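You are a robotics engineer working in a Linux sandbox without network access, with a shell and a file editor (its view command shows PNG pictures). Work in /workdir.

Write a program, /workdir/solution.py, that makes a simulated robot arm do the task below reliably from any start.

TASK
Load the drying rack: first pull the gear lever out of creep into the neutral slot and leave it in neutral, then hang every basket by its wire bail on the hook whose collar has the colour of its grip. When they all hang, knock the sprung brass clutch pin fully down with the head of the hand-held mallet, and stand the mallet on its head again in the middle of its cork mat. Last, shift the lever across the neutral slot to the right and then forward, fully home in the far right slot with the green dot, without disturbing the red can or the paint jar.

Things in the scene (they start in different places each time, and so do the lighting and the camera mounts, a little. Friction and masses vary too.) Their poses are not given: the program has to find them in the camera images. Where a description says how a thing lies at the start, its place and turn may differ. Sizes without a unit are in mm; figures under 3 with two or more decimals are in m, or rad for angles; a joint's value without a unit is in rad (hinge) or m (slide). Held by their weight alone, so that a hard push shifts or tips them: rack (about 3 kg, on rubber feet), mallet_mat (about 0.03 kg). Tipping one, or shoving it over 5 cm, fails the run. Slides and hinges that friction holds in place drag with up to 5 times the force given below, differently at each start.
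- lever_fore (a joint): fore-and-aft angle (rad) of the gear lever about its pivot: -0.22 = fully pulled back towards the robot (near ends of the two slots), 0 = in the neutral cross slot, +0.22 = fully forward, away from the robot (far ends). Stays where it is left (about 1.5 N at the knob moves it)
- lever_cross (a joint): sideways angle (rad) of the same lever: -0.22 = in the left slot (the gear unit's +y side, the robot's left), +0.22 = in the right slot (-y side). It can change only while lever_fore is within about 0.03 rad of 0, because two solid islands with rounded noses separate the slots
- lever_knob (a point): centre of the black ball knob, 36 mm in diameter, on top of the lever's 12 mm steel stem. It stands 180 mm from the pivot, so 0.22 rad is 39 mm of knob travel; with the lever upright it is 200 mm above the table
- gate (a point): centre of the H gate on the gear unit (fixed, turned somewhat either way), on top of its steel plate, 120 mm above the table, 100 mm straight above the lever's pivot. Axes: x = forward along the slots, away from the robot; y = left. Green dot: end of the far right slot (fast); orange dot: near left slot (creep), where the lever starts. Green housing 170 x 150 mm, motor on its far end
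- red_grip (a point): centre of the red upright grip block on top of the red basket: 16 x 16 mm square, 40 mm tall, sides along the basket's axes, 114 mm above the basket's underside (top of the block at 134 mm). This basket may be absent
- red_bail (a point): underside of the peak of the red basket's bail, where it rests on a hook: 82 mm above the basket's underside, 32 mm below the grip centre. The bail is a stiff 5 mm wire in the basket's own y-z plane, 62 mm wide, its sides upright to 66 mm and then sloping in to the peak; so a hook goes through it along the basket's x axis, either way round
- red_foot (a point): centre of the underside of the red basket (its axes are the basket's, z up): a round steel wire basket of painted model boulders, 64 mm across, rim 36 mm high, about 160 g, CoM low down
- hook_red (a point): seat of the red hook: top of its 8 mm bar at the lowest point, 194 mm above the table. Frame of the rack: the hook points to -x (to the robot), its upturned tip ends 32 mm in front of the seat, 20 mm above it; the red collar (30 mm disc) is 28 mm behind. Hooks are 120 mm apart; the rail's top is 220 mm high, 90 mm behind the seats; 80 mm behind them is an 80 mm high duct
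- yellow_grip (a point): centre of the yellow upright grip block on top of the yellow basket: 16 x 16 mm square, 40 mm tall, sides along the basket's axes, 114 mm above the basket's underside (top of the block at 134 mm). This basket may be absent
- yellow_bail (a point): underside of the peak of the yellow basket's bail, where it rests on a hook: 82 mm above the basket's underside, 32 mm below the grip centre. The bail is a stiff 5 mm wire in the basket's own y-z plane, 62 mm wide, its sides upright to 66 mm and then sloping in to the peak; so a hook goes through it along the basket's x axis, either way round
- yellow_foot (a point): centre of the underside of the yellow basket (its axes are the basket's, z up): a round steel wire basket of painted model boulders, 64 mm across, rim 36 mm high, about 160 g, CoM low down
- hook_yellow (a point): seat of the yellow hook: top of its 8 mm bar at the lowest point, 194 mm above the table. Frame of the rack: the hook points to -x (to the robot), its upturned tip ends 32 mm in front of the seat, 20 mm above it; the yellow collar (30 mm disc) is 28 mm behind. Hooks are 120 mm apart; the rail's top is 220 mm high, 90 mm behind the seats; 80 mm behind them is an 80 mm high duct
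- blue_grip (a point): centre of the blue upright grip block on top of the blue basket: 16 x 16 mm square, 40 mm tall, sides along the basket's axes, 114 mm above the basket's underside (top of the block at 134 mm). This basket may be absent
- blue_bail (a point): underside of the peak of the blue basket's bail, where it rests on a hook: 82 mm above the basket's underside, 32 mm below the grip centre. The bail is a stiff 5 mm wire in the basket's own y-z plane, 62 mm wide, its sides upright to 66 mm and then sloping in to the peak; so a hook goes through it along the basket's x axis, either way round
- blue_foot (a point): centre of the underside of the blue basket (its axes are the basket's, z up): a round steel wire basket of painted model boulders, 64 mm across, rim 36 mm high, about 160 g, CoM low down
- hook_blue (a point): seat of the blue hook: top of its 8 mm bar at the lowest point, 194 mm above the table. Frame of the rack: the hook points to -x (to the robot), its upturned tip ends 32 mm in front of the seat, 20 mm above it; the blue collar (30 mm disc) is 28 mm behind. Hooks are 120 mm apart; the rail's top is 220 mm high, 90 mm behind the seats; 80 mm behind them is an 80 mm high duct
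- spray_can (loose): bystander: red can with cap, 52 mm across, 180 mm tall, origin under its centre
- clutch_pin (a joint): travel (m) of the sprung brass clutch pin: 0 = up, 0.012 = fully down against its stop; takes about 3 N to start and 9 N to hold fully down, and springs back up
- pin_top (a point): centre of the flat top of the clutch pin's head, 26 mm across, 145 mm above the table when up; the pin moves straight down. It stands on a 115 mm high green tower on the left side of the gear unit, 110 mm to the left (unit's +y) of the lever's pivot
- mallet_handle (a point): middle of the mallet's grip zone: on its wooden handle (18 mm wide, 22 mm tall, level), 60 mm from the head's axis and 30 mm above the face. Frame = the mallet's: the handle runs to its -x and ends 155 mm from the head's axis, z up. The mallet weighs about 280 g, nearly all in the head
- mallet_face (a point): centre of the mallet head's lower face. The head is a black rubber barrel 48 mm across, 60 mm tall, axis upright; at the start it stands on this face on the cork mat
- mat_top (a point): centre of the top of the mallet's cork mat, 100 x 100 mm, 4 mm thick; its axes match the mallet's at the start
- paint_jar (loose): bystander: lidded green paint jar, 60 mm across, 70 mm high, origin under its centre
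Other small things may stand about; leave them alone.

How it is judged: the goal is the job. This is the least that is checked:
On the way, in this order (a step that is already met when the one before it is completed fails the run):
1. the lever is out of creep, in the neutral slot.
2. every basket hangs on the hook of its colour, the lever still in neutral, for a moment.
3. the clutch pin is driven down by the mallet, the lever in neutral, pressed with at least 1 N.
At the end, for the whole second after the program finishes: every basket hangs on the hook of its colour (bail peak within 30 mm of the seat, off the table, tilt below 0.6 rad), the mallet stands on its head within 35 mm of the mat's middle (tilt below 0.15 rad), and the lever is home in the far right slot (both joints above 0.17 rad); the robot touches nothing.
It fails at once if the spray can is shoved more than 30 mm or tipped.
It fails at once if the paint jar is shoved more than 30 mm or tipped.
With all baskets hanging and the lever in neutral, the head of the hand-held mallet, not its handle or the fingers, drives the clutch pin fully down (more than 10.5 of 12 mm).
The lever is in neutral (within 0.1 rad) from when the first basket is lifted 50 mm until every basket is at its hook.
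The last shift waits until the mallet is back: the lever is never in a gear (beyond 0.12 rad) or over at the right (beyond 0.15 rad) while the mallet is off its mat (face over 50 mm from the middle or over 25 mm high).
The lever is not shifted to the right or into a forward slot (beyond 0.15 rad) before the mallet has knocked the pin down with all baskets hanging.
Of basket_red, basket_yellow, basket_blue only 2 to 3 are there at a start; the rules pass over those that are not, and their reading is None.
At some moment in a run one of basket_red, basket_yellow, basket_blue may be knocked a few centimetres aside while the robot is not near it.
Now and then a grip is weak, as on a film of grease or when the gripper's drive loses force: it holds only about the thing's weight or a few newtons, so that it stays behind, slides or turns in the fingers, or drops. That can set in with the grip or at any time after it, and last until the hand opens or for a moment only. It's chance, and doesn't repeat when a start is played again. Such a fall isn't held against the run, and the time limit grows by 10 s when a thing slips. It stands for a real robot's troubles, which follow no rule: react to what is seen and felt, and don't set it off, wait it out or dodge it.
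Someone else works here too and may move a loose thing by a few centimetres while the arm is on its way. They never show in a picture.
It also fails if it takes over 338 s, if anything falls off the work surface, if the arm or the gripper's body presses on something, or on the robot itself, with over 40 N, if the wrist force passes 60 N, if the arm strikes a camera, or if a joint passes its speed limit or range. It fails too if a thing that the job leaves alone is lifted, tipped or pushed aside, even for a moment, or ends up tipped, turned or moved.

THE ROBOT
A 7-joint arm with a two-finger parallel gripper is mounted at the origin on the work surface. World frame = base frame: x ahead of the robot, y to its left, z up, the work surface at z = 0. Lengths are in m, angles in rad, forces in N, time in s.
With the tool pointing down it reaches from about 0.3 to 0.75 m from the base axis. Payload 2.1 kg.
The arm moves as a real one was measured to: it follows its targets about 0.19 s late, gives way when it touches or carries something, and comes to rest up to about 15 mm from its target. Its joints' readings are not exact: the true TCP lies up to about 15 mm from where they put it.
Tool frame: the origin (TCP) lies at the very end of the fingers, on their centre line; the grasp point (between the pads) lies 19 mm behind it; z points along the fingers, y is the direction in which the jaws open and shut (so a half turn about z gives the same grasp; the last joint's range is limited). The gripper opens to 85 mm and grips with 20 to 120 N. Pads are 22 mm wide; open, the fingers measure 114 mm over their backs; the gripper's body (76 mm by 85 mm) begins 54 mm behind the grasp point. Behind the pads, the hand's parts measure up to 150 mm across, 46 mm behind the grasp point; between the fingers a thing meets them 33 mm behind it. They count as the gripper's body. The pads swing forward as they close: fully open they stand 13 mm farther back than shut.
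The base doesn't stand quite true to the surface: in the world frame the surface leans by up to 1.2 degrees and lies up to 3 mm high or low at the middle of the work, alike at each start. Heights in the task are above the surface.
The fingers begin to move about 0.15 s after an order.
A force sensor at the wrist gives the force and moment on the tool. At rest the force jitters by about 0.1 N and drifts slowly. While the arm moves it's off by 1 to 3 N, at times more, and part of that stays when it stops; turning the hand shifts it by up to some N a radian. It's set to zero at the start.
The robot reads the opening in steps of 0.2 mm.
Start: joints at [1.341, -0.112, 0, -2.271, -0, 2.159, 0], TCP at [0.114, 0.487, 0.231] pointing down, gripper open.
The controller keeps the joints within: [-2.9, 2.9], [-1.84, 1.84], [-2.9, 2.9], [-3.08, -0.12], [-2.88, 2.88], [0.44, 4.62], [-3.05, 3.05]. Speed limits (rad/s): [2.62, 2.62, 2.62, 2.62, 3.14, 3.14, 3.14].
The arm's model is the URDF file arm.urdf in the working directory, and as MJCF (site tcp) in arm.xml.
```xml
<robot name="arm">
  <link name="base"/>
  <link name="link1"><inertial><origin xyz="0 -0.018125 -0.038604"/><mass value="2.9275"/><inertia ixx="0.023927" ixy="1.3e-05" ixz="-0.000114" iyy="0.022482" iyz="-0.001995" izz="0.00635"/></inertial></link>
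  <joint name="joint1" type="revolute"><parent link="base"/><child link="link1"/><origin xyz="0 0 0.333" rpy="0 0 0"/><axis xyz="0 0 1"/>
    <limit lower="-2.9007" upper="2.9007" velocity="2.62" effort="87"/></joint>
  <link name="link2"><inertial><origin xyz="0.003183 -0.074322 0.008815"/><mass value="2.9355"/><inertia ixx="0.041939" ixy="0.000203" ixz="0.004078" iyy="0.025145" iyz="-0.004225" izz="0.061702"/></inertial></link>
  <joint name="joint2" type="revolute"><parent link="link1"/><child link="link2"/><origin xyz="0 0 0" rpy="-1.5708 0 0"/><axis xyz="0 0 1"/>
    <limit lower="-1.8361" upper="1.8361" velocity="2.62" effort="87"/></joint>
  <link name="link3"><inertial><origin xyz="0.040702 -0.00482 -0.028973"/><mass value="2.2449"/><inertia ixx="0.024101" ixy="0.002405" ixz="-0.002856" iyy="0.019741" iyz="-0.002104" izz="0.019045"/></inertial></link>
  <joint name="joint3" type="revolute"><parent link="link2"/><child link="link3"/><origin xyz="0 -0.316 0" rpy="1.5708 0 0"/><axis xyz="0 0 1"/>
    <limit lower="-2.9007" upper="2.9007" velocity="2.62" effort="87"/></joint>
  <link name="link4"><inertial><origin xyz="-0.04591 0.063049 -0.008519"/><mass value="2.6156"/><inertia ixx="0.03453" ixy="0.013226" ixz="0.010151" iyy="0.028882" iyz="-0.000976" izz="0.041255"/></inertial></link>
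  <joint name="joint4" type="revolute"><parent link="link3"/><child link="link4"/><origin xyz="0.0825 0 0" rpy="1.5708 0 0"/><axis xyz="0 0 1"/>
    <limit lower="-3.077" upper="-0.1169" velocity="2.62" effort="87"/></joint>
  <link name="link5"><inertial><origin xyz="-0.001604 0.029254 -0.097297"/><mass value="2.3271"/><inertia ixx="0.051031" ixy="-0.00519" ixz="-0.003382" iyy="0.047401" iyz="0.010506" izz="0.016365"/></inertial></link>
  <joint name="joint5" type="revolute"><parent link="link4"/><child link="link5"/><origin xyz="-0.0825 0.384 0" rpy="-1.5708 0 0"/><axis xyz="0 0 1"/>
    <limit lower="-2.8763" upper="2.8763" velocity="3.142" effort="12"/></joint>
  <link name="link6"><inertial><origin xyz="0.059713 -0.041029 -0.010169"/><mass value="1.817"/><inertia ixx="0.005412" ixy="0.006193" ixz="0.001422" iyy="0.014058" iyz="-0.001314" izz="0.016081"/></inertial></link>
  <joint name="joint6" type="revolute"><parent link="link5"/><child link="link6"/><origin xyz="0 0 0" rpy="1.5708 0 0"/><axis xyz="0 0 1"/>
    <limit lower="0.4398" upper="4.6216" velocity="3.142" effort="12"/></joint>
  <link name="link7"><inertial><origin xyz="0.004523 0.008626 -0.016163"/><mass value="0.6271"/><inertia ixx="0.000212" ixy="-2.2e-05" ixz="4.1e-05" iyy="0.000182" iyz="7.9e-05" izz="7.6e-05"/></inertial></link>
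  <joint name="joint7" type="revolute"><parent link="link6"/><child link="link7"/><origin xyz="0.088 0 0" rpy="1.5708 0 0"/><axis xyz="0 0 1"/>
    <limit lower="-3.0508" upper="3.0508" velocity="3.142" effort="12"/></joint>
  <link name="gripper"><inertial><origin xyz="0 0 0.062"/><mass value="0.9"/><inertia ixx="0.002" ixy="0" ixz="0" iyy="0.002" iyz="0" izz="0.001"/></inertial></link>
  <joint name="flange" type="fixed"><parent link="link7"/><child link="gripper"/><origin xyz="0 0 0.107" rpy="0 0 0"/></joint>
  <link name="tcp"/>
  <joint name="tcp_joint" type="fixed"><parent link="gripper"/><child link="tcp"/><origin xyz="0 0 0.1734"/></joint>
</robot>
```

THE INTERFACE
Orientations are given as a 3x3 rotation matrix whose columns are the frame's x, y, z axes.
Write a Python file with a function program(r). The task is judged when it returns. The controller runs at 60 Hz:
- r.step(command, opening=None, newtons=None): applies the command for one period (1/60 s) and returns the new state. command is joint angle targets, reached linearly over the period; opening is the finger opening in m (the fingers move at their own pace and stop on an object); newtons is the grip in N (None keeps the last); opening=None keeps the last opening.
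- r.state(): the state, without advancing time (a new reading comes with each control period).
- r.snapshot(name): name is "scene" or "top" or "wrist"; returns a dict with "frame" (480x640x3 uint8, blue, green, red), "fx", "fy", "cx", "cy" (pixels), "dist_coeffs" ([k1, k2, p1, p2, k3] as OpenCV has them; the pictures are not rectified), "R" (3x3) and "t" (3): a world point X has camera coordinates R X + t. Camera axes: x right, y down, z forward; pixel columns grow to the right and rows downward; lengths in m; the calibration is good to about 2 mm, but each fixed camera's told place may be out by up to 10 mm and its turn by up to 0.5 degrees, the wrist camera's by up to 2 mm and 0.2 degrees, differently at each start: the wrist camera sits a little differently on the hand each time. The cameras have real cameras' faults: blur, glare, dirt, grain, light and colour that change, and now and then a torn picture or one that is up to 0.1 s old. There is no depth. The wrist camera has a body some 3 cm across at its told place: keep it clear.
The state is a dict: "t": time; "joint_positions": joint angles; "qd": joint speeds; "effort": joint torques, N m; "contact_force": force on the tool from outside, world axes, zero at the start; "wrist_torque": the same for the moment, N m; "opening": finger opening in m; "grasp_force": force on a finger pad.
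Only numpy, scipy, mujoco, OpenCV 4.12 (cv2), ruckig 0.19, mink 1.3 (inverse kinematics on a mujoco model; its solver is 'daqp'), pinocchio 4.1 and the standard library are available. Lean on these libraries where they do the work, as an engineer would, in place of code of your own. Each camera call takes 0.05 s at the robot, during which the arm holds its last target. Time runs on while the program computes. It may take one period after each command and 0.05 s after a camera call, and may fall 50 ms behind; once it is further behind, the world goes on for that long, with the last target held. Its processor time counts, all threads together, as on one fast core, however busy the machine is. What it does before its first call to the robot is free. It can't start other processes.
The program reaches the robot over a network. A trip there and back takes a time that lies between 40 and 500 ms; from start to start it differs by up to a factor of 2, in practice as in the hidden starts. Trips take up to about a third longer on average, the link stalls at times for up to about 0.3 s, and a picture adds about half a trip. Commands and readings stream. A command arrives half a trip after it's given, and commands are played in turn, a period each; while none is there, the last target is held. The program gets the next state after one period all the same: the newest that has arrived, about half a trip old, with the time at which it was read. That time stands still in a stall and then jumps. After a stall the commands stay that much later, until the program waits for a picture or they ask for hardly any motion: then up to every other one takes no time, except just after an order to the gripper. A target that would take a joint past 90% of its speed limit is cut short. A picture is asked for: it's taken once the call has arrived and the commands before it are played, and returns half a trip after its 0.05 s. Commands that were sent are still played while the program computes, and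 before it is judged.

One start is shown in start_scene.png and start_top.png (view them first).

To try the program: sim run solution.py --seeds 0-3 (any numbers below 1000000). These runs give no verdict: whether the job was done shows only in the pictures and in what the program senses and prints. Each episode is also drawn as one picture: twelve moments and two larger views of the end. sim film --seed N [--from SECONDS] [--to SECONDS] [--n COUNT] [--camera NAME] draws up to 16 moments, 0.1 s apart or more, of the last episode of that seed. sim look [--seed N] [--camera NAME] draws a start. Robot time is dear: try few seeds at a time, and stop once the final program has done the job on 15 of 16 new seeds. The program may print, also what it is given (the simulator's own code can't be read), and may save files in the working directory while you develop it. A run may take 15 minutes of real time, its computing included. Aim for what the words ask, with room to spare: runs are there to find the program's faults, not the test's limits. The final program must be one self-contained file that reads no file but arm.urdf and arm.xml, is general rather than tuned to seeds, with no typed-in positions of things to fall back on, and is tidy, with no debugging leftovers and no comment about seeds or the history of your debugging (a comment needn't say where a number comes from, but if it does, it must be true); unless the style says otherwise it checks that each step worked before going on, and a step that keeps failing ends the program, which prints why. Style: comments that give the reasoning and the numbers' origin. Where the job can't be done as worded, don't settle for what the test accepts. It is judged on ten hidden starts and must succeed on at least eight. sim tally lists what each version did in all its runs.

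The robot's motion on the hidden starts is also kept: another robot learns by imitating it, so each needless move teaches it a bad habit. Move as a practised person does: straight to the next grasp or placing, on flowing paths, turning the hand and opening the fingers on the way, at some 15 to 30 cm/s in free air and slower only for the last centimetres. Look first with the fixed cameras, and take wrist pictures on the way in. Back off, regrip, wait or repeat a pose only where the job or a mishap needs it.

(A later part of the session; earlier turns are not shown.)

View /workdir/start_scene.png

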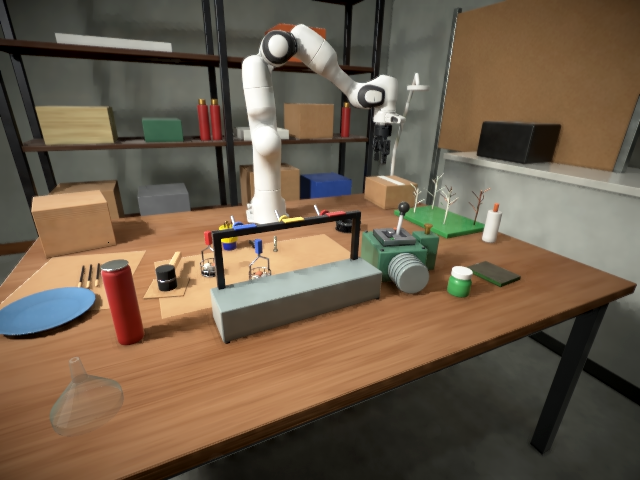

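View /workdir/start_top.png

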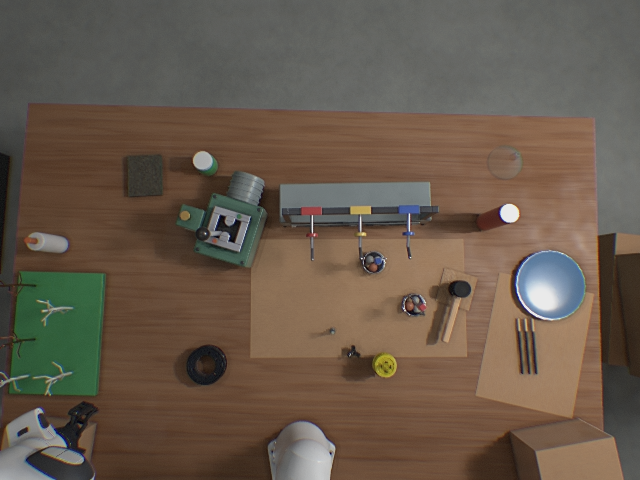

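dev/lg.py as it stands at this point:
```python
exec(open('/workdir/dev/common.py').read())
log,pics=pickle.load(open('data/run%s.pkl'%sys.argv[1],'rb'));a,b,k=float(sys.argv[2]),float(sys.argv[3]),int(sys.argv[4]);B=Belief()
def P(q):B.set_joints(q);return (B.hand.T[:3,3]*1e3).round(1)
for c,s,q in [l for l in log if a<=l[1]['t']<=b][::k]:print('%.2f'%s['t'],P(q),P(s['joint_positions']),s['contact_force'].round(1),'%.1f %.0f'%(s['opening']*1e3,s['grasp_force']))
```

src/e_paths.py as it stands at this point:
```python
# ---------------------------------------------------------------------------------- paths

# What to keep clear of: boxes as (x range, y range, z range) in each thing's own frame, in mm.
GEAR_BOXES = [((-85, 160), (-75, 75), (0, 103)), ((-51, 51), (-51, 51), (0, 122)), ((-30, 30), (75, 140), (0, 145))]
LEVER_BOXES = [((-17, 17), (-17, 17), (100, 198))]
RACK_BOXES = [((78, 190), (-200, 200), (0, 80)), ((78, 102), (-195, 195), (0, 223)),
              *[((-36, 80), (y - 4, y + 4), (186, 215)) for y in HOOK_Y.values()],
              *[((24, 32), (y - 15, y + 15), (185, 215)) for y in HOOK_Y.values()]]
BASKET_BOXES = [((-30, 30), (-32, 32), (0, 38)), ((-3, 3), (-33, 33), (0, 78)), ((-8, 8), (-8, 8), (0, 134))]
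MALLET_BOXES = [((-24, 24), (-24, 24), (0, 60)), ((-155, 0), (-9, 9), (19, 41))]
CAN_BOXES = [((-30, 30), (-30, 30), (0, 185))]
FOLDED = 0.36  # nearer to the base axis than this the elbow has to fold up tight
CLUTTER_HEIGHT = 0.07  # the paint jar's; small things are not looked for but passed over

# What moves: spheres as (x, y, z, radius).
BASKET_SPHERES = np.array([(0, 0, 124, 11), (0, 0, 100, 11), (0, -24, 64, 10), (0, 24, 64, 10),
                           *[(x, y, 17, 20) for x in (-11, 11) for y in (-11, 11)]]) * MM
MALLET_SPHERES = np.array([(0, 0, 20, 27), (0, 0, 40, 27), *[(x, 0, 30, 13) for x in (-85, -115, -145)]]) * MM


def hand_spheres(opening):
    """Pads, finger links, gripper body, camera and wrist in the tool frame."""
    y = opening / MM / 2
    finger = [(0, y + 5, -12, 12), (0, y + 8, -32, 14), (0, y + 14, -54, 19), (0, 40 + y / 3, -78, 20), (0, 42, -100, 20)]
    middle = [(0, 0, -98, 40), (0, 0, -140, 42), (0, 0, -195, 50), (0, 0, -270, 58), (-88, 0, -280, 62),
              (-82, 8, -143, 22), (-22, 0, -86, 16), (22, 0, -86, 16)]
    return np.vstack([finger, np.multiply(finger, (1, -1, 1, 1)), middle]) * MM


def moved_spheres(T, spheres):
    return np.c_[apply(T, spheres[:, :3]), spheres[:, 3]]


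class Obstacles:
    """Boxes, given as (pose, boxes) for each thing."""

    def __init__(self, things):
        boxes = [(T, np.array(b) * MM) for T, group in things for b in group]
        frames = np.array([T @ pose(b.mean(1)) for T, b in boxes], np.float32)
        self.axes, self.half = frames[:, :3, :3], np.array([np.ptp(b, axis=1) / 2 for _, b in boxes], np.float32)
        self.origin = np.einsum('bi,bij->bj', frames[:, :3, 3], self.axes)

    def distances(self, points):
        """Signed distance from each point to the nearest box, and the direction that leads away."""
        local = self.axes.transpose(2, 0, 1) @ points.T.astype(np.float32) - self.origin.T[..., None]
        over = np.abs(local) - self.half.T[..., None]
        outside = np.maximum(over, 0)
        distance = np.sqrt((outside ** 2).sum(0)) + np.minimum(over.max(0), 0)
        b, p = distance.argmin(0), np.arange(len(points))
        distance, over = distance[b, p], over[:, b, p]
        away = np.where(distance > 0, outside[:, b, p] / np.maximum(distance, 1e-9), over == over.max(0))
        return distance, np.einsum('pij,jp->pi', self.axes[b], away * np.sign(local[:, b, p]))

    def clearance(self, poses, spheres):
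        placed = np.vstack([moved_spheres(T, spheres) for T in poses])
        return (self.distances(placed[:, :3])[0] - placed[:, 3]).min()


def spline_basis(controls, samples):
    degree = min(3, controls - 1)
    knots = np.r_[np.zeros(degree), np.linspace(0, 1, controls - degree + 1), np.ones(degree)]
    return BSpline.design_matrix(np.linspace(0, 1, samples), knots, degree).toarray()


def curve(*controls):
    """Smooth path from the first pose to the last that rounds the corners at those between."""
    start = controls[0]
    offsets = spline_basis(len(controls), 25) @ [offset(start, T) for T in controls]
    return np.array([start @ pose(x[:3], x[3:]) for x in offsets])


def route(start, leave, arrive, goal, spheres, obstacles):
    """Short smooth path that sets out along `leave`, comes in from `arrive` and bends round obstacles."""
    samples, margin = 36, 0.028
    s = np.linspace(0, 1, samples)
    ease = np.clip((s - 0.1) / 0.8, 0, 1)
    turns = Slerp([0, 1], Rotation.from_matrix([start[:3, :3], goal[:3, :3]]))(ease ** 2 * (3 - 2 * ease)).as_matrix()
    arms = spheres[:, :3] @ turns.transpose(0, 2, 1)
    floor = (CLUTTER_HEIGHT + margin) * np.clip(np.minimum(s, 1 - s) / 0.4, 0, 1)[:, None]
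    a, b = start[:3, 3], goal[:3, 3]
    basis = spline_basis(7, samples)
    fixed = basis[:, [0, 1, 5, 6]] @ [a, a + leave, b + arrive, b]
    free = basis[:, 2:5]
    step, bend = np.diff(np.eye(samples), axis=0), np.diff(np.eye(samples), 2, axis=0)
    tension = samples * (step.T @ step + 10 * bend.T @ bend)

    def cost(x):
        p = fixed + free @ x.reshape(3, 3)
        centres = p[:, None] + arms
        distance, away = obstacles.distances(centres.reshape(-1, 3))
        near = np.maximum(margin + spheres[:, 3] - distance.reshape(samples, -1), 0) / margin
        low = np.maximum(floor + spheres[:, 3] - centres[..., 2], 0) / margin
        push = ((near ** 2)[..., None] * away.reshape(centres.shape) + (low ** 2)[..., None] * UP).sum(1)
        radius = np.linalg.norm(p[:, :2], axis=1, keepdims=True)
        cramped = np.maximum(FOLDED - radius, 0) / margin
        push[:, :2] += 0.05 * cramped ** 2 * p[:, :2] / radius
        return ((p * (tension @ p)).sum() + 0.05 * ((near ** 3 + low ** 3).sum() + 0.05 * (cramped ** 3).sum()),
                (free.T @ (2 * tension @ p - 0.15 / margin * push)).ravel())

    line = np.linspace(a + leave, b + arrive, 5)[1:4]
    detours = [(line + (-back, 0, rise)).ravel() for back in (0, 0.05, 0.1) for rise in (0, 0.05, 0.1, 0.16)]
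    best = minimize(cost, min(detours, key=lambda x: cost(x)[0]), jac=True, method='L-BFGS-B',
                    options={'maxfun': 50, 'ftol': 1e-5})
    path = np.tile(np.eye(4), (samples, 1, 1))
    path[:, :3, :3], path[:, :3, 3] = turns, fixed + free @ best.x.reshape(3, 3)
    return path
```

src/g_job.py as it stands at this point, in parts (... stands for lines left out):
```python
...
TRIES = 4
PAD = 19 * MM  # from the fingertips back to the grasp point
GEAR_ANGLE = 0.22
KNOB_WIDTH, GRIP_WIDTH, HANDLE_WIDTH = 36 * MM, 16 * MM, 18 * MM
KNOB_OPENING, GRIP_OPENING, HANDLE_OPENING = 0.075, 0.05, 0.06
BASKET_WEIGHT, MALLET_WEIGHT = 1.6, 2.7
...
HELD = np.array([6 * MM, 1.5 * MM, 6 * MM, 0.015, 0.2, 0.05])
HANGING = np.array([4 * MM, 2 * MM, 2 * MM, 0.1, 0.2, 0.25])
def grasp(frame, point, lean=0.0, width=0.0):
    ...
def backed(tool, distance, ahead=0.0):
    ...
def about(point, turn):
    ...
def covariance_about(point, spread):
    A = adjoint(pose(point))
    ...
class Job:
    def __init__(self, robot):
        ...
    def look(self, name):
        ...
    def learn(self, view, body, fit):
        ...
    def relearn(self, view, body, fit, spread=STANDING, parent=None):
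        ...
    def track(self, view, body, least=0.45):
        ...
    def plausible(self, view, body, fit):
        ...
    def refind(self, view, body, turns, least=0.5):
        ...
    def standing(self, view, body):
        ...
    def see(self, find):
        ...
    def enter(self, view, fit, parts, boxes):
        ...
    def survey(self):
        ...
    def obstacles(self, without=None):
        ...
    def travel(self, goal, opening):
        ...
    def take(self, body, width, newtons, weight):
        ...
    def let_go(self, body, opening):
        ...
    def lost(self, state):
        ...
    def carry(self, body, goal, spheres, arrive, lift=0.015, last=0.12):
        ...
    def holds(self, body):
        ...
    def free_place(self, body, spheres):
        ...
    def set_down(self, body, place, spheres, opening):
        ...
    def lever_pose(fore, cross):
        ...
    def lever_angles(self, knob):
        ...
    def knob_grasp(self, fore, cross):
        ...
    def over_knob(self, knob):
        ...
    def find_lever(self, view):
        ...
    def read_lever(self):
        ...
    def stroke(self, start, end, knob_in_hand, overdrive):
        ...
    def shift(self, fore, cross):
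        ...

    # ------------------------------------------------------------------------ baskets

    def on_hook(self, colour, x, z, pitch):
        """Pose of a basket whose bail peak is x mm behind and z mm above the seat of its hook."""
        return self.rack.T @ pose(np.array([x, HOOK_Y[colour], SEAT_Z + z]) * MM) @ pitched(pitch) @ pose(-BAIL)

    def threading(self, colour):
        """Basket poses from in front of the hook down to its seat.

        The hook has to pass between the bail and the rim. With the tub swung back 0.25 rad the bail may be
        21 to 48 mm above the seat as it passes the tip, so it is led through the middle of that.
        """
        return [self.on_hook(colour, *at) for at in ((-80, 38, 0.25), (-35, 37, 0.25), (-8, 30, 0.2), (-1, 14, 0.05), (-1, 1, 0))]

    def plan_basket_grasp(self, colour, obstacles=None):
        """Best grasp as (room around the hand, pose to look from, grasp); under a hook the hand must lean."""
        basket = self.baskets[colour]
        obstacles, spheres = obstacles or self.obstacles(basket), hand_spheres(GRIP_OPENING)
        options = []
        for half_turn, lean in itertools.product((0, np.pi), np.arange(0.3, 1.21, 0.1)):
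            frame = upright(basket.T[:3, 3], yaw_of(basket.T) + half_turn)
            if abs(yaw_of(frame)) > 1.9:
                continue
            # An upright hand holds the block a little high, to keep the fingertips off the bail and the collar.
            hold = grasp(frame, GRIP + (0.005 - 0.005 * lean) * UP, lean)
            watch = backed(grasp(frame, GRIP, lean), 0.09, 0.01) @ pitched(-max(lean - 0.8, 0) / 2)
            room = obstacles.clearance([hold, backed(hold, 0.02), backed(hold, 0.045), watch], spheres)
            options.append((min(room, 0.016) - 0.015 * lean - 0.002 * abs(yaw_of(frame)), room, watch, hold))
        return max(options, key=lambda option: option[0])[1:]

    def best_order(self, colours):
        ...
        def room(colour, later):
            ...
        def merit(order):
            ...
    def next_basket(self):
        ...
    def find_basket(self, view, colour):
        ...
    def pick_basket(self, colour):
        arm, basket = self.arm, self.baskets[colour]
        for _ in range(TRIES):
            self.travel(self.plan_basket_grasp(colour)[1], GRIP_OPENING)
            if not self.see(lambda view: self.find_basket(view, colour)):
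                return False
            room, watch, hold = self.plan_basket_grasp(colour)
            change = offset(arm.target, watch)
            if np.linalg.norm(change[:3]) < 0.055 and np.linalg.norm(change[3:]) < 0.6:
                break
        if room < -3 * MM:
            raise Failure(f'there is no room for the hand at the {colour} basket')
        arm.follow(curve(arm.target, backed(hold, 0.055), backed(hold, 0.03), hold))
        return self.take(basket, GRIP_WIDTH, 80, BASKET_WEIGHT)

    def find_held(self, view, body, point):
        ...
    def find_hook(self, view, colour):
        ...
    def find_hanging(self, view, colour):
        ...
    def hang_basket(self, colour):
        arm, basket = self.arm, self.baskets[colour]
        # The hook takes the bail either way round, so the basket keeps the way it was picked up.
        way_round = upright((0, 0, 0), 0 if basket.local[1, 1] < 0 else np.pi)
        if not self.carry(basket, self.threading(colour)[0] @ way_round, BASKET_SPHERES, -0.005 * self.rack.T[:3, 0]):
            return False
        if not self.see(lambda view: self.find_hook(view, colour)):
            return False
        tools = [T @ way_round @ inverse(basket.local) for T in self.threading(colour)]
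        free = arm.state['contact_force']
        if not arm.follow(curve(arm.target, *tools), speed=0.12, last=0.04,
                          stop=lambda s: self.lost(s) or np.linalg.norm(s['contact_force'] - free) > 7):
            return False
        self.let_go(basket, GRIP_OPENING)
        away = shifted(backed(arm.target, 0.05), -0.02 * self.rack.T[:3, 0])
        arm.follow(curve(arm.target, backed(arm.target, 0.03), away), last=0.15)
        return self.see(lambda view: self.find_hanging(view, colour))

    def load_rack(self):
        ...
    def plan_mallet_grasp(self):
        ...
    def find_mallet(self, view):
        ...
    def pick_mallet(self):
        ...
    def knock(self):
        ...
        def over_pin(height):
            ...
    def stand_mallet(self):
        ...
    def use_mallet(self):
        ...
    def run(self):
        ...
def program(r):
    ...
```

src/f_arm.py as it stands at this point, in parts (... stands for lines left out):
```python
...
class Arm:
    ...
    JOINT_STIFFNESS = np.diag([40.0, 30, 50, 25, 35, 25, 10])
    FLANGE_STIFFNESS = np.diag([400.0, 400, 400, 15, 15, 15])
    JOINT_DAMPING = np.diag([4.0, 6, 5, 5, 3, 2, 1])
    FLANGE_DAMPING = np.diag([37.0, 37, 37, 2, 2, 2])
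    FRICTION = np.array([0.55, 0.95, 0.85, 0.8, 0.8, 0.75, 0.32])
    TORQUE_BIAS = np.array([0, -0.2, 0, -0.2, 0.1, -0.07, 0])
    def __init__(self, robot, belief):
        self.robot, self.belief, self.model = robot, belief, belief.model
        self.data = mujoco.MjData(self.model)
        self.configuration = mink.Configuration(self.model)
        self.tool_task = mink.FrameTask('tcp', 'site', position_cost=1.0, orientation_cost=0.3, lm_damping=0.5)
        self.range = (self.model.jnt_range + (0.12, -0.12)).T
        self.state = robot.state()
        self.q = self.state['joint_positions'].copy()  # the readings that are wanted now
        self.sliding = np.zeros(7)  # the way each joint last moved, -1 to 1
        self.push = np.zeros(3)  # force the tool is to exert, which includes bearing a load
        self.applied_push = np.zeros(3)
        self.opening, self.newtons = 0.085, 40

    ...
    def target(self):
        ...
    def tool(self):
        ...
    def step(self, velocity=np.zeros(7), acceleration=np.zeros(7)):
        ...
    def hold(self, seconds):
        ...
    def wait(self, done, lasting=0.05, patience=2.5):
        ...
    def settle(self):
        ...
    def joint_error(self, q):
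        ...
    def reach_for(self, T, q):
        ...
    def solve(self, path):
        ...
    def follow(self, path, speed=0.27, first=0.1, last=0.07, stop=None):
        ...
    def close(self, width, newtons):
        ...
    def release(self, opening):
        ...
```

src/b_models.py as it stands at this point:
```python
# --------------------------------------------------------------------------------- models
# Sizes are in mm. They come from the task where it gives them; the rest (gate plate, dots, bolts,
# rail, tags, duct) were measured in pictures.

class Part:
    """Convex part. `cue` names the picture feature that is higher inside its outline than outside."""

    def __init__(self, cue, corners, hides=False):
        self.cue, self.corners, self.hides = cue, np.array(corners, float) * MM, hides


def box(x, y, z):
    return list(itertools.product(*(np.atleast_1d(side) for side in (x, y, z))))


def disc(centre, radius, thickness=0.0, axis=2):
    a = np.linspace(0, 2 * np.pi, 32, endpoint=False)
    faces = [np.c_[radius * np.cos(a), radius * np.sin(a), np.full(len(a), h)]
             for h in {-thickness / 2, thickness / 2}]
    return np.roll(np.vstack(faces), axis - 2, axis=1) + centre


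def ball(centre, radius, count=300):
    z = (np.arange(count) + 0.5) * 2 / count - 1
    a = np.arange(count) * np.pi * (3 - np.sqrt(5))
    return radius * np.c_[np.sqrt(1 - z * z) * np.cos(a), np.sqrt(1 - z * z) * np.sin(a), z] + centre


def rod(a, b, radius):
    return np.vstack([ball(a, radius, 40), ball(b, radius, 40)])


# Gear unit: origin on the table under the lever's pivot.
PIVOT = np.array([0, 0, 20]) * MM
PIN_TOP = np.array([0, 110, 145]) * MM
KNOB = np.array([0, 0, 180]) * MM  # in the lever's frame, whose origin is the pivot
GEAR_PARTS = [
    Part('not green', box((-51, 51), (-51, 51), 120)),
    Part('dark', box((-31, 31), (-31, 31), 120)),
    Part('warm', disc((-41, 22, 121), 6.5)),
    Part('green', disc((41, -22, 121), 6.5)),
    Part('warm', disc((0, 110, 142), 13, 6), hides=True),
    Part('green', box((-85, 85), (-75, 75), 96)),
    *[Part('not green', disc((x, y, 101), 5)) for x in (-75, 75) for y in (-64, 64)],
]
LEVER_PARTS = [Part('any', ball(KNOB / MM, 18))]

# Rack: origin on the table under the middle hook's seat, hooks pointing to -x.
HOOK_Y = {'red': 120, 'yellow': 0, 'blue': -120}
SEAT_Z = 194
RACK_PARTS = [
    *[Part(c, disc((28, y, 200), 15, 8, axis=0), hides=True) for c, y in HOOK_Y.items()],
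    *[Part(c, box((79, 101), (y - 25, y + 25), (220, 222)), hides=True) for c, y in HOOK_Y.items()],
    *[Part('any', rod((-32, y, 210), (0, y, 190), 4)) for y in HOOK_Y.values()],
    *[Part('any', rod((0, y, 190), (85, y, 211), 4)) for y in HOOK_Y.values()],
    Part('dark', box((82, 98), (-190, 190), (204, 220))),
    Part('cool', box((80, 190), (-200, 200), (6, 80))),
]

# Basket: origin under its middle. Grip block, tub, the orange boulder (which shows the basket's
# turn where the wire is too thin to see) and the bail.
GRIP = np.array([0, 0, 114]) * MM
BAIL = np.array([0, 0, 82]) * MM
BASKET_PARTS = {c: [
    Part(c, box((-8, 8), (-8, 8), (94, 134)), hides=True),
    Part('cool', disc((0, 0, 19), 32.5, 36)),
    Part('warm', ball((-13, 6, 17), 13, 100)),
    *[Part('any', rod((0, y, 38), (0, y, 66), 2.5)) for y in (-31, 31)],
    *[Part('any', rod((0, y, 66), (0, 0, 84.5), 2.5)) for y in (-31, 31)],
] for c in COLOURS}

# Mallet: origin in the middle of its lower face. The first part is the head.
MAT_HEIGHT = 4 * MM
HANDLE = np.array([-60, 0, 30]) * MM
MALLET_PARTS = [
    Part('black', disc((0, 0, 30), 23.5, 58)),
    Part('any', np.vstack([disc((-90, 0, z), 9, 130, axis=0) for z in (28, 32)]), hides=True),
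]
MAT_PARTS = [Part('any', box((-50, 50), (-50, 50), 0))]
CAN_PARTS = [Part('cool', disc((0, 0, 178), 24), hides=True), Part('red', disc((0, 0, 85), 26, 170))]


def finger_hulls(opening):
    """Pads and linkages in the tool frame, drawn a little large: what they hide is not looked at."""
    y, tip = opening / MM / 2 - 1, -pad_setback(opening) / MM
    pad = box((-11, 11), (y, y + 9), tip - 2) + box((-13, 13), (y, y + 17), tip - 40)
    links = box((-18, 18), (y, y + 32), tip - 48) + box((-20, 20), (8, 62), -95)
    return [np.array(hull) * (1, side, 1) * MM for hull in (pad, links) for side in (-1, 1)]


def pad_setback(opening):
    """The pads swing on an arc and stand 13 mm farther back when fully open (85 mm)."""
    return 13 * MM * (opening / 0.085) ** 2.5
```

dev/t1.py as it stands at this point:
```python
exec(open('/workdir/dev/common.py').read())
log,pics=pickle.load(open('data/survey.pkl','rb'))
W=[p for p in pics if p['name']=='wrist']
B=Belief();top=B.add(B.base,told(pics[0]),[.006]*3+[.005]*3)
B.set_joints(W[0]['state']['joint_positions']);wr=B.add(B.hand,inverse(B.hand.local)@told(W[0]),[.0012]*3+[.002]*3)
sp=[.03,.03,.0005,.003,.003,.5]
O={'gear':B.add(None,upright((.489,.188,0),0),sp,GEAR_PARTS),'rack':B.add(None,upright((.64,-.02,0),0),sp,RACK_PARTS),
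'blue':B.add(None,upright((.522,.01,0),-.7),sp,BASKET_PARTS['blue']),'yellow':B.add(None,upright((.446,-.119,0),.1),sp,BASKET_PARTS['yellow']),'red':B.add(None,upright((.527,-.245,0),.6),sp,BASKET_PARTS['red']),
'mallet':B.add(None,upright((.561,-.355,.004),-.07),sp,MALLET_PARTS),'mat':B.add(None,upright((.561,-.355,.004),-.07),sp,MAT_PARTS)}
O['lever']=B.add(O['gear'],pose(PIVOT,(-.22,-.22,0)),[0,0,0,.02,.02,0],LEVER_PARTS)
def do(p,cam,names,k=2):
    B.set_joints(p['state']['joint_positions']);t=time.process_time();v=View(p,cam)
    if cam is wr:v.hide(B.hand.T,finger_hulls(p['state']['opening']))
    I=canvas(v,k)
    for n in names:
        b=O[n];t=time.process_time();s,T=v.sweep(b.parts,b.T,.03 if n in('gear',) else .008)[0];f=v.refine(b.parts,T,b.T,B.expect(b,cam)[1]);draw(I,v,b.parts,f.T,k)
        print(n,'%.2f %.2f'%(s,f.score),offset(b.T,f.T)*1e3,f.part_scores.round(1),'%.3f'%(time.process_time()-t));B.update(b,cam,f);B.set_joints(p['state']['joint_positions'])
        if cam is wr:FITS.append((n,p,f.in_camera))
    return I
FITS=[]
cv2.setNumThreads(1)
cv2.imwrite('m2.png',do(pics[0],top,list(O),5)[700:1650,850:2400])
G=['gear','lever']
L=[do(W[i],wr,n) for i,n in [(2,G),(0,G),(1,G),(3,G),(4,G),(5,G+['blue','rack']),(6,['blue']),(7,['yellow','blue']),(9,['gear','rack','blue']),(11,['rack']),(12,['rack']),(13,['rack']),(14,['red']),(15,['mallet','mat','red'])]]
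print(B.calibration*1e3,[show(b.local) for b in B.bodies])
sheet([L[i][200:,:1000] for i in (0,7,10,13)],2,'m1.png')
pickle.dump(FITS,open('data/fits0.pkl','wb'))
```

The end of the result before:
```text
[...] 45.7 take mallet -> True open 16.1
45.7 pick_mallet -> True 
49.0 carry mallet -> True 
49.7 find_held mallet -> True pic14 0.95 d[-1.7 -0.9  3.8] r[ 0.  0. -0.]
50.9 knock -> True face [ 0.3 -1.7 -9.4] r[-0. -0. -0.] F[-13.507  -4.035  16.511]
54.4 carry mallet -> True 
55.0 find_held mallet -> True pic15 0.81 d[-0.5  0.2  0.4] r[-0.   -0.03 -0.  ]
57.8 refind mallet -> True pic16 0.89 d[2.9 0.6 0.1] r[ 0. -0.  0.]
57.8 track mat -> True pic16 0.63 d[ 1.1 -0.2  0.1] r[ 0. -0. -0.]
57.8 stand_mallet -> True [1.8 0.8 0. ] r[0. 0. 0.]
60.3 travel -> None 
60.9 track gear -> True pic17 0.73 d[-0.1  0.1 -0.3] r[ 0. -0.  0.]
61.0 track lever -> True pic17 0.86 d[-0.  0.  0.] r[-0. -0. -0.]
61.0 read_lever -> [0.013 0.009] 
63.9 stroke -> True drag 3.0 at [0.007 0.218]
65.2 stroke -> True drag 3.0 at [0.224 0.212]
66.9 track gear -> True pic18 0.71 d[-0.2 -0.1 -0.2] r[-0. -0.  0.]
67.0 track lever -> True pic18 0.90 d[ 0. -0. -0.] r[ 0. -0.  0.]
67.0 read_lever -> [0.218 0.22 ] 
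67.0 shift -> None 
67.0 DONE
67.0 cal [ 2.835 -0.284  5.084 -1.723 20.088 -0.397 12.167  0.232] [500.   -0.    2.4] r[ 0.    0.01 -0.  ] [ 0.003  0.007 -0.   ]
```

```bash
cd /workdir; cat > dev/pv.py <<'E'
exec(open('/workdir/dev/common.py').read())
PARTS=dict(gear=GEAR_PARTS,rack=RACK_PARTS,lever=LEVER_PARTS,mallet=MALLET_PARTS,mat=MAT_PARTS,can=CAN_PARTS,**BASKET_PARTS)
L=[]
for a in sys.argv[1:]:
    sd,ids=a.split(':');log,pics=pickle.load(open('data/run%s.pkl'%sd,'rb'))
    for i in map(int,ids.split(',')):
        p=pics[i];v=View(p,Body(None,np.eye(4),None));B=Belief();B.set_joints(p['state']['joint_positions'])
        if p['name']=='wrist':v.hide(inverse(told(p))@B.hand.T,finger_hulls(p['state']['opening']))
        I=canvas(v,1)
        for n in {f[0] for f in p['fits']}:
            f=max([f for f in p['fits'] if f[0]==n],key=lambda f:f[2]);draw(I,v,PARTS[n],f[1],1)
        cv2.putText(I,'%s:%d'%(sd,i),(15,30),0,.8,(255,255,255),2);L.append(cv2.resize(I,(512,384),interpolation=cv2.INTER_AREA))
sheet(L,min(3,len(L)),'m1.png')
E
python dev/pv.py 1:3,5,8,9,14,15
```

View /workdir/m1.png

View /workdir/pics/film_7_1.png

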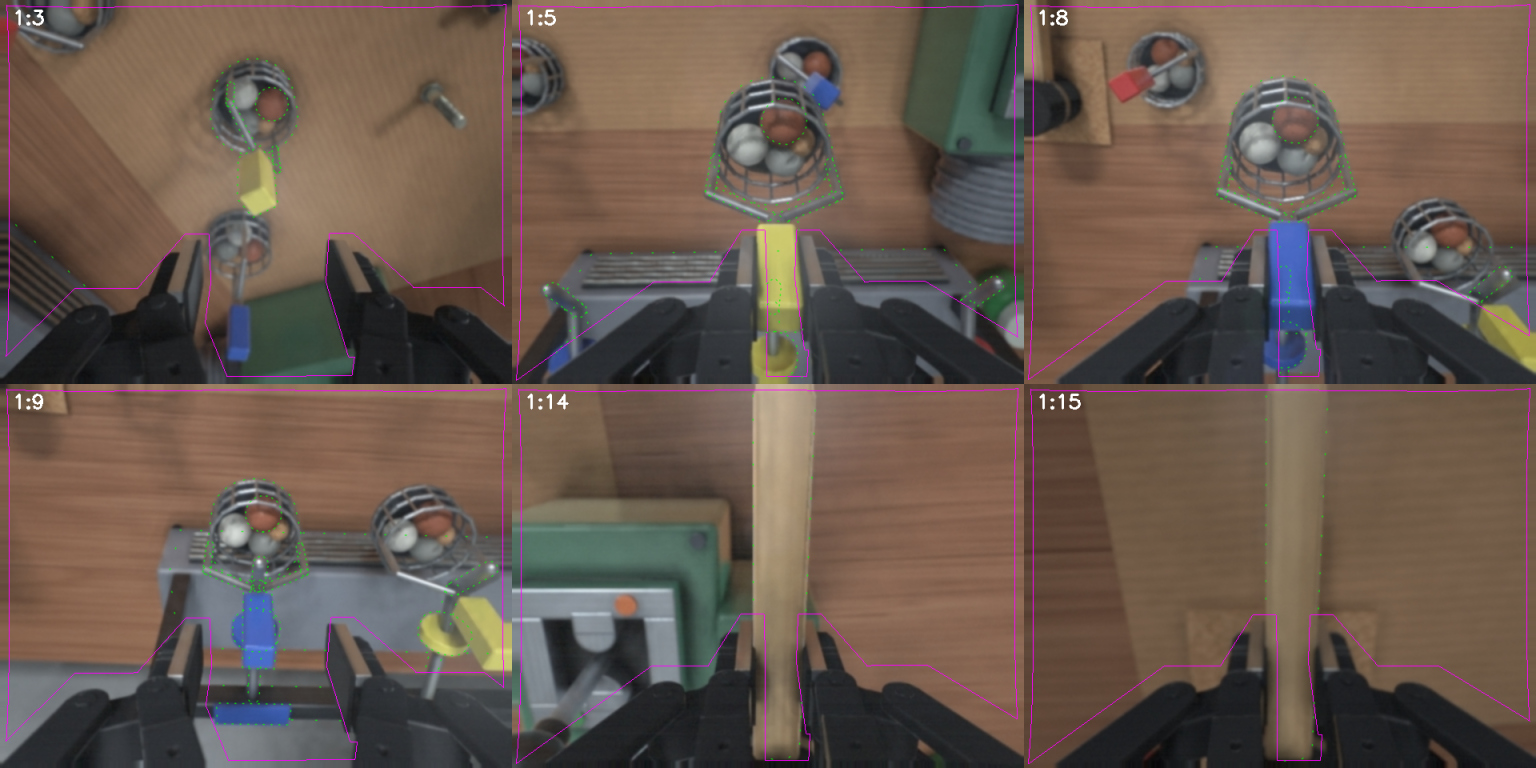

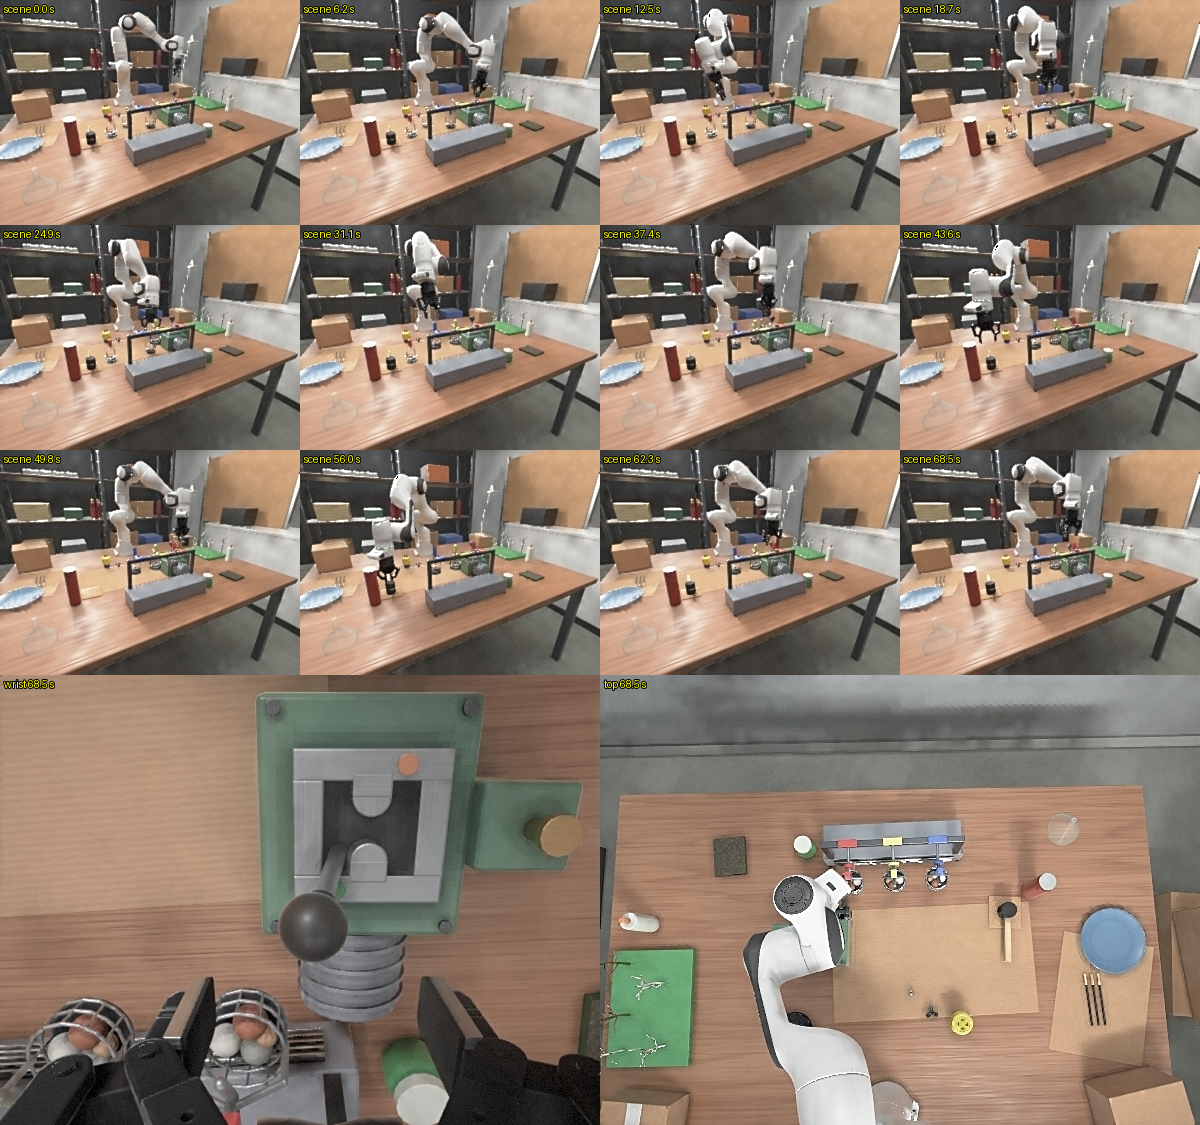

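```bash
cd /workdir; export OMP_NUM_THREADS=1; python - <<'E'
f='src/e_paths.py';s=open(f).read()
s=s.replace("FOLDED = 0.36  # nearer to the base axis than this the elbow has to fold up tight\n","")
s=s.replace("""              *[((-36, 80), (y - 4, y + 4), (186, 215)) for y in HOOK_Y.values()],
""","""              *[((-36, -18), (y - 4, y + 4), (199, 215)) for y in HOOK_Y.values()],
              *[((-18, 80), (y - 4, y + 4), (187, 210)) for y in HOOK_Y.values()],
""")
s=s.replace('''

def hand_spheres''','''
# The elbow meets its limit when the wrist comes within 0.2 m of the shoulder (from the arm's model).
SHOULDER, WRIST = np.array([0, 0, 0.333]), np.array([-0.088, 0, -0.28])
LEAST_FOLD = 0.25


def hand_spheres''',1)
a=s.index("def route(")
s=s[:a]+'''def unfolding(tool, point):
    """How far a leaning hand must be pitched upright about a point to keep the elbow off its limit."""
    angles = np.arange(0, 0.8, 0.04)
    wrists = point + Rotation.from_rotvec(np.outer(angles, -tool[:3, 1])).apply(apply(tool, WRIST) - point)
    return angles[np.argmax(np.minimum(np.linalg.norm(wrists - SHOULDER, axis=1), LEAST_FOLD))]


def route(start, leave, arrive, goal, spheres, obstacles):
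    """Short smooth path that sets out along `leave`, comes in from `arrive` and bends round obstacles.

    It is a spline whose three middle control points are free in position and in the hand's lean.
    """
    samples, margin, lever = 36, 0.028, 0.15  # `lever` prices a change of lean as a distance
    s = np.linspace(0, 1, samples)
    ease = np.clip((s - 0.1) / 0.8, 0, 1)
    turns = Slerp([0, 1], Rotation.from_matrix([start[:3, :3], goal[:3, :3]]))(ease ** 2 * (3 - 2 * ease))
    floor = (CLUTTER_HEIGHT + margin) * np.clip(np.minimum(s, 1 - s) / 0.4, 0, 1)[:, None]
    a, b = start[:3, 3], goal[:3, 3]
    ends = np.c_[[a, a + leave, b + arrive, b], np.zeros(4)]
    basis = spline_basis(7, samples)
    fixed, free = basis[:, [0, 1, 5, 6]] @ ends, basis[:, 2:5]
    step, bend = np.diff(np.eye(samples), axis=0), np.diff(np.eye(samples), 2, axis=0)
    tension = 20 * samples * (step.T @ step + 10 * bend.T @ bend)

    def unpack(x):
        p = fixed + free @ x.reshape(3, 4)
        return p, (turns * Rotation.from_rotvec(p[:, 3:] / lever * (0, 1, 0))).as_matrix()

    def cost(x):
        p, R = unpack(x)
        arms, wrist = spheres[:, :3] @ R.transpose(0, 2, 1), R @ WRIST
        centres = p[:, None, :3] + arms
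        distance, away = obstacles.distances(centres.reshape(-1, 3))
        near = np.maximum(margin + spheres[:, 3] - distance.reshape(samples, -1), 0)[..., None] / margin
        low = np.maximum(floor + spheres[:, 3] - centres[..., 2], 0)[..., None] / margin
        spoke = p[:, :3] + wrist - SHOULDER
        fold = np.linalg.norm(spoke, axis=1, keepdims=True)
        cramped = np.maximum(LEAST_FOLD + 0.01 - fold, 0) / 0.015
        push = 3 / margin * (near ** 2 * away.reshape(centres.shape) + low ** 2 * UP)
        relief = 3 / 0.015 * cramped ** 2 * spoke / fold
        moment = ((np.cross(arms, push).sum(1) + np.cross(wrist, relief)) * R[:, :, 1]).sum(1)
        return ((p * (tension @ p)).sum() + (near ** 3 + low ** 3).sum() + (cramped ** 3).sum(),
                (free.T @ (2 * tension @ p - np.c_[push.sum(1) + relief, moment / lever])).ravel())

    line = np.linspace(ends[1], ends[2], 5)[1:4]
    detours = [(line + (-back, 0, rise, 0)).ravel() for back in (0, 0.05, 0.1) for rise in (0, 0.05, 0.1, 0.16)]
    best = minimize(cost, min(detours, key=lambda x: cost(x)[0]), jac=True, method='L-BFGS-B',
                    options={'maxfun': 60, 'ftol': 1e-4})
    p, R = unpack(best.x)
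    path = np.tile(np.eye(4), (samples, 1, 1))
    path[:, :3, :3], path[:, :3, 3] = R, p[:, :3]
    return path


'''
open(f,'w').write(s)
f='src/g_job.py';s=open(f).read()
s=s.replace("""            watch = backed(grasp(frame, GRIP, lean), 0.09, 0.01) @ pitched(-max(lean - 0.8, 0) / 2)
""","""            watch = backed(grasp(frame, GRIP, lean), 0.09, 0.01) @ pitched(-max(lean - 0.6, 0))
            watch = watch @ pitched(-unfolding(watch, watch[:3, 3]))
""")
s=s.replace("""        return [self.on_hook(colour, *at) for at in ((-80, 38, 0.25), (-35, 37, 0.25), (-8, 30, 0.2), (-1, 14, 0.05), (-1, 1, 0))]
""","""        poses = []
        for x, z, pitch in ((-85, 38, 0), (-55, 37, 0.27), (-30, 37, 0.27), (-8, 30, 0.2), (-1, 14, 0.05), (-1, 1, 0)):
            if grip is not None:
                T = self.on_hook(colour, x, z, 0)
                extra = max(unfolding(T @ grip, apply(T, BAIL)) - pitch, 0)
                # Swinging the tub farther back brings the fingers towards the collar: stop short, on the tip's slope.
                x, z, pitch = x - 25 * extra, max(z, 1 + 17 * extra), pitch + extra
            poses.append(self.on_hook(colour, x, z, pitch))
        return poses
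""").replace("def threading(self, colour):","def threading(self, colour, grip=None):").replace("down to its seat.\n","down to its seat; `grip` is the tool's pose on the basket.\n")
s=s.replace("""        if not self.carry(basket, self.threading(colour)[0] @ way_round,""","""        before_hook = self.threading(colour, way_round @ inverse(basket.local))[0] @ way_round
        if not self.carry(basket, before_hook,""").replace("""        tools = [T @ way_round @ inverse(basket.local) for T in self.threading(colour)]
""","""        grip = way_round @ inverse(basket.local)
        tools = [T @ grip for T in self.threading(colour, grip)]
""")
s=s.replace("""        arm.follow(curve(arm.target, backed(hold, 0.055), backed(hold, 0.03), hold))
""","""        around = Obstacles([(b.T, BASKET_BOXES[:2] if b is basket else boxes) for b, boxes in self.boxes.items()])
        arm.follow(route(arm.target, 0.1 * (hold - arm.target)[:3, 3], -0.02 * hold[:3, 2], hold, hand_spheres(GRIP_OPENING), around))
""")
s=s.replace("""        arm.follow(curve(arm.target, backed(arm.target, 0.03), away), last=0.15)
""","""        arm.follow(curve(arm.target, away @ pitched(-unfolding(away, away[:3, 3]))), last=0.15)
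""").replace("""shifted(backed(arm.target, 0.05), -0.02 * self.rack.T[:3, 0])""","""shifted(arm.target, self.rack.T[:3, :3] @ (-0.04, 0, 0.04))""")
open(f,'w').write(s)
f='src/f_arm.py';s=open(f).read();open(f,'w').write(s.replace("(0.12, -0.12)","(0.1, -0.1)"))
f='src/b_models.py';s=open(f).read()
s=s.replace("box((-18, 18), (y, y + 32), tip - 48) + box((-20, 20), (8, 62), -95)","box((-13, 13), (y + 2, y + 32), tip - 52) + box((-16, 16), (14, 56), -100)")
open(f,'w').write(s)
E
python dev/t3.py | cut -c1-260; python dev/lg.py 1 50.2 51.7 4
cat > dev/mkfits.py <<'E'
import pickle,sys
F=[]
for s in sys.argv[1:]:
    for p in pickle.load(open('data/run%s.pkl'%s,'rb'))[1]:
        if p['name']=='wrist':
            for n in {f[0] for f in p['fits']}:
                f=max([f for f in p['fits'] if f[0]==n],key=lambda f:f[2])
                if f[2]>.5 and n!='rack':F.append(('red' if n in('blue','yellow') else n,p,f[1]))
F+=[('red' if n in('blue','yellow') else n,p,T) for n,p,T in pickle.load(open('data/fits0.pkl','rb')) if n!='gear']
pickle.dump(F,open('data/fits1.pkl','wb'))
E
python dev/mkfits.py 1; python dev/shape.py data/fits1.pkl | grep -e ^red -e ^mallet
```

```text
3 45s cpu1.5 v1.8 IK hang_basket [0.002 0.019] [0.002 0.019]; travel cl22 L34/34 q5=2.5 2.9s
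4 8s cpu0.4 v1.3 FAIL the path leaves the reach of the arm
5 11s cpu0.5 v1.4 FAIL the path leaves the reach of the arm
8 14s cpu0.8 v1.9 FAIL the path leaves the reach of the arm
9 17s cpu0.6 v1.9 carry cl18 L26/21 q7=2.9 3.2s; FAIL there is no room for the hand at the blue basket
11 17s cpu0.9 v2.4 FAIL the path leaves the reach of the arm
15 18s cpu0.8 v1.7 FAIL the path leaves the reach of the arm
21 13s cpu0.8 v1.8 travel cl4 L24/17 q7=1.0 1.5s; FAIL there is no room for the hand at the blue basket
31 10s cpu0.6 v1.4 FAIL the path leaves the reach of the arm
40 51s cpu2.0 v1.9 IK travel [0. 0.] [0.    0.362]; travel cl24 L43/43 q1=2.8 3.4s; carry cl-42 L103/91 q2=2.4 4.4s
45 39s cpu1.6 v1.8 carry cl-42 L97/81 q2=2.4 4.1s
62 7s cpu0.4 v1.3 FAIL the path leaves the reach of the arm
67 40s cpu1.5 v2.2 IK carry [0. 0.] [0.001 0.448]; carry cl30 L25/24 q5=2.6 3.2s
69 8s cpu0.4 v1.4 FAIL the path leaves the reach of the arm
77 49s cpu1.7 v2.0 carry cl12 L34/26 q7=2.9 3.4s; pick_basket cl4 L12/8 q1=0.7 1.3s; carry cl4 L30/20 q3=1.7 2.0s
50.21 [452.1 289.5 163.9] [452.2 287.2 185.6] [-5.2  0.2 -2. ] 16.1 117
50.27 [452.3 289.6 157.9] [452.4 287.3 181.3] [-5.1  0.3 -2.4] 16.1 117
50.33 [452.5 289.7 151.9] [452.6 287.4 175.8] [-5.4  0.4 -2.6] 16.1 117
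50.39 [452.6 289.9 145.9] [452.8 287.5 170.9] [-4.9  0.4 -1.8] 16.1 117
50.48 [452.8 290.  139.9] [453.1 287.7 163.2] [-5.1  0.1 -2.2] 16.1 117
50.55 [452.9 290.1 133.9] [453.2 287.8 157.8] [-6.6 -0.8  1.4] 16.1 118
50.60 [452.9 290.2 128.2] [453.2 287.9 154.5] [-7.1 -1.1  2.8] 16.1 118
50.67 [453.  290.2 123.8] [453.2 287.9 151.3] [-8.3 -1.3  4.7] 16.1 118
50.73 [453.  290.3 121.6] [453.1 288.  148.7] [-9.  -1.8  6.3] 16.1 118
50.81 [453.  290.3 121.1] [452.9 288.3 147.7] [-11.9  -3.8  14.2] 16.1 120
50.85 [453.  290.3 121. ] [453.  288.3 147.7] [-12.7  -3.3  14.7] 16.1 120
50.92 [453.  290.3 121. ] [452.9 288.4 147.5] [-13.5  -4.   16.5] 16.1 120
51.00 [453.  290.3 121.1] [452.9 288.4 147.5] [-12.8  -3.5  14.6] 16.1 120
51.08 [453.  290.2 121.8] [452.9 288.4 147.3] [-13.5  -3.8  16.5] 16.1 120
51.11 [453.1 290.  125. ] [452.8 288.4 147.2] [-13.7  -3.8  16.9] 16.1 120
51.17 [453.2 289.3 132.1] [452.8 288.4 147.2] [-13.8  -3.9  17.5] 16.1 120
51.27 [453.3 288.  142.4] [452.8 288.4 147.2] [-13.7  -3.7  16.4] 16.1 120
51.31 [453.4 285.4 155.5] [452.9 288.4 147.4] [-12.3  -3.4  13.8] 16.1 120
51.40 [453.8 280.7 170.8] [453.1 288.4 148.3] [-9.5 -1.5  5.5] 16.1 118
51.48 [454.3 273.9 186.9] [453.  288.2 151.8] [-7.6 -0.1  3.1] 16.1 118
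51.52 [455.  264.9 202.3] [453.  288.  154.4] [-7.3  0.3  1.8] 16.1 118
51.58 [455.9 253.8 216.5] [453.  287.6 160.6] [-5.8  1.5 -1.7] 16.1 117
51.67 [457. 241. 229.] [453.1 282.4 173.6] [-5.3  1.1 -3.6] 16.1 117
red [0] shift [ 0.  0. -0.] grow [-1.3 -0.3 -1. ] shear 1.2 345
red [1] shift [ 0.1  0.1 -0. ] grow [-0.5 -0.2 -1.3] shear 0.6 492
red [2] shift [-0.1 -0.4  0.3] grow [-0.6 -0.6 -0.8] shear 1.2 304
red [3] shift [ 0.2 -0.2 -3.9] grow [-0.1 -0.2  3.5] shear 1.1 260
red [4] shift [-0.3  0.4 -3.5] grow [-0.6  0.   3.7] shear -1.7 247
red [5] shift [-0.6 -1.3 -0.8] grow [-0.5 -1.1 -1.6] shear -5.7 302
red [6] shift [-0.2 -0.4  0.1] grow [-1.8  1.7  1.3] shear -4.3 277
mallet [0] shift [ 0.3 -0.1 -0.6] grow [ 0.5  0.4 -2.1] shear 1.9 73
mallet [1] shift [-1.2 -0.1 -1. ] grow [-0.7 -0.   7.6] shear 0.5 161
```

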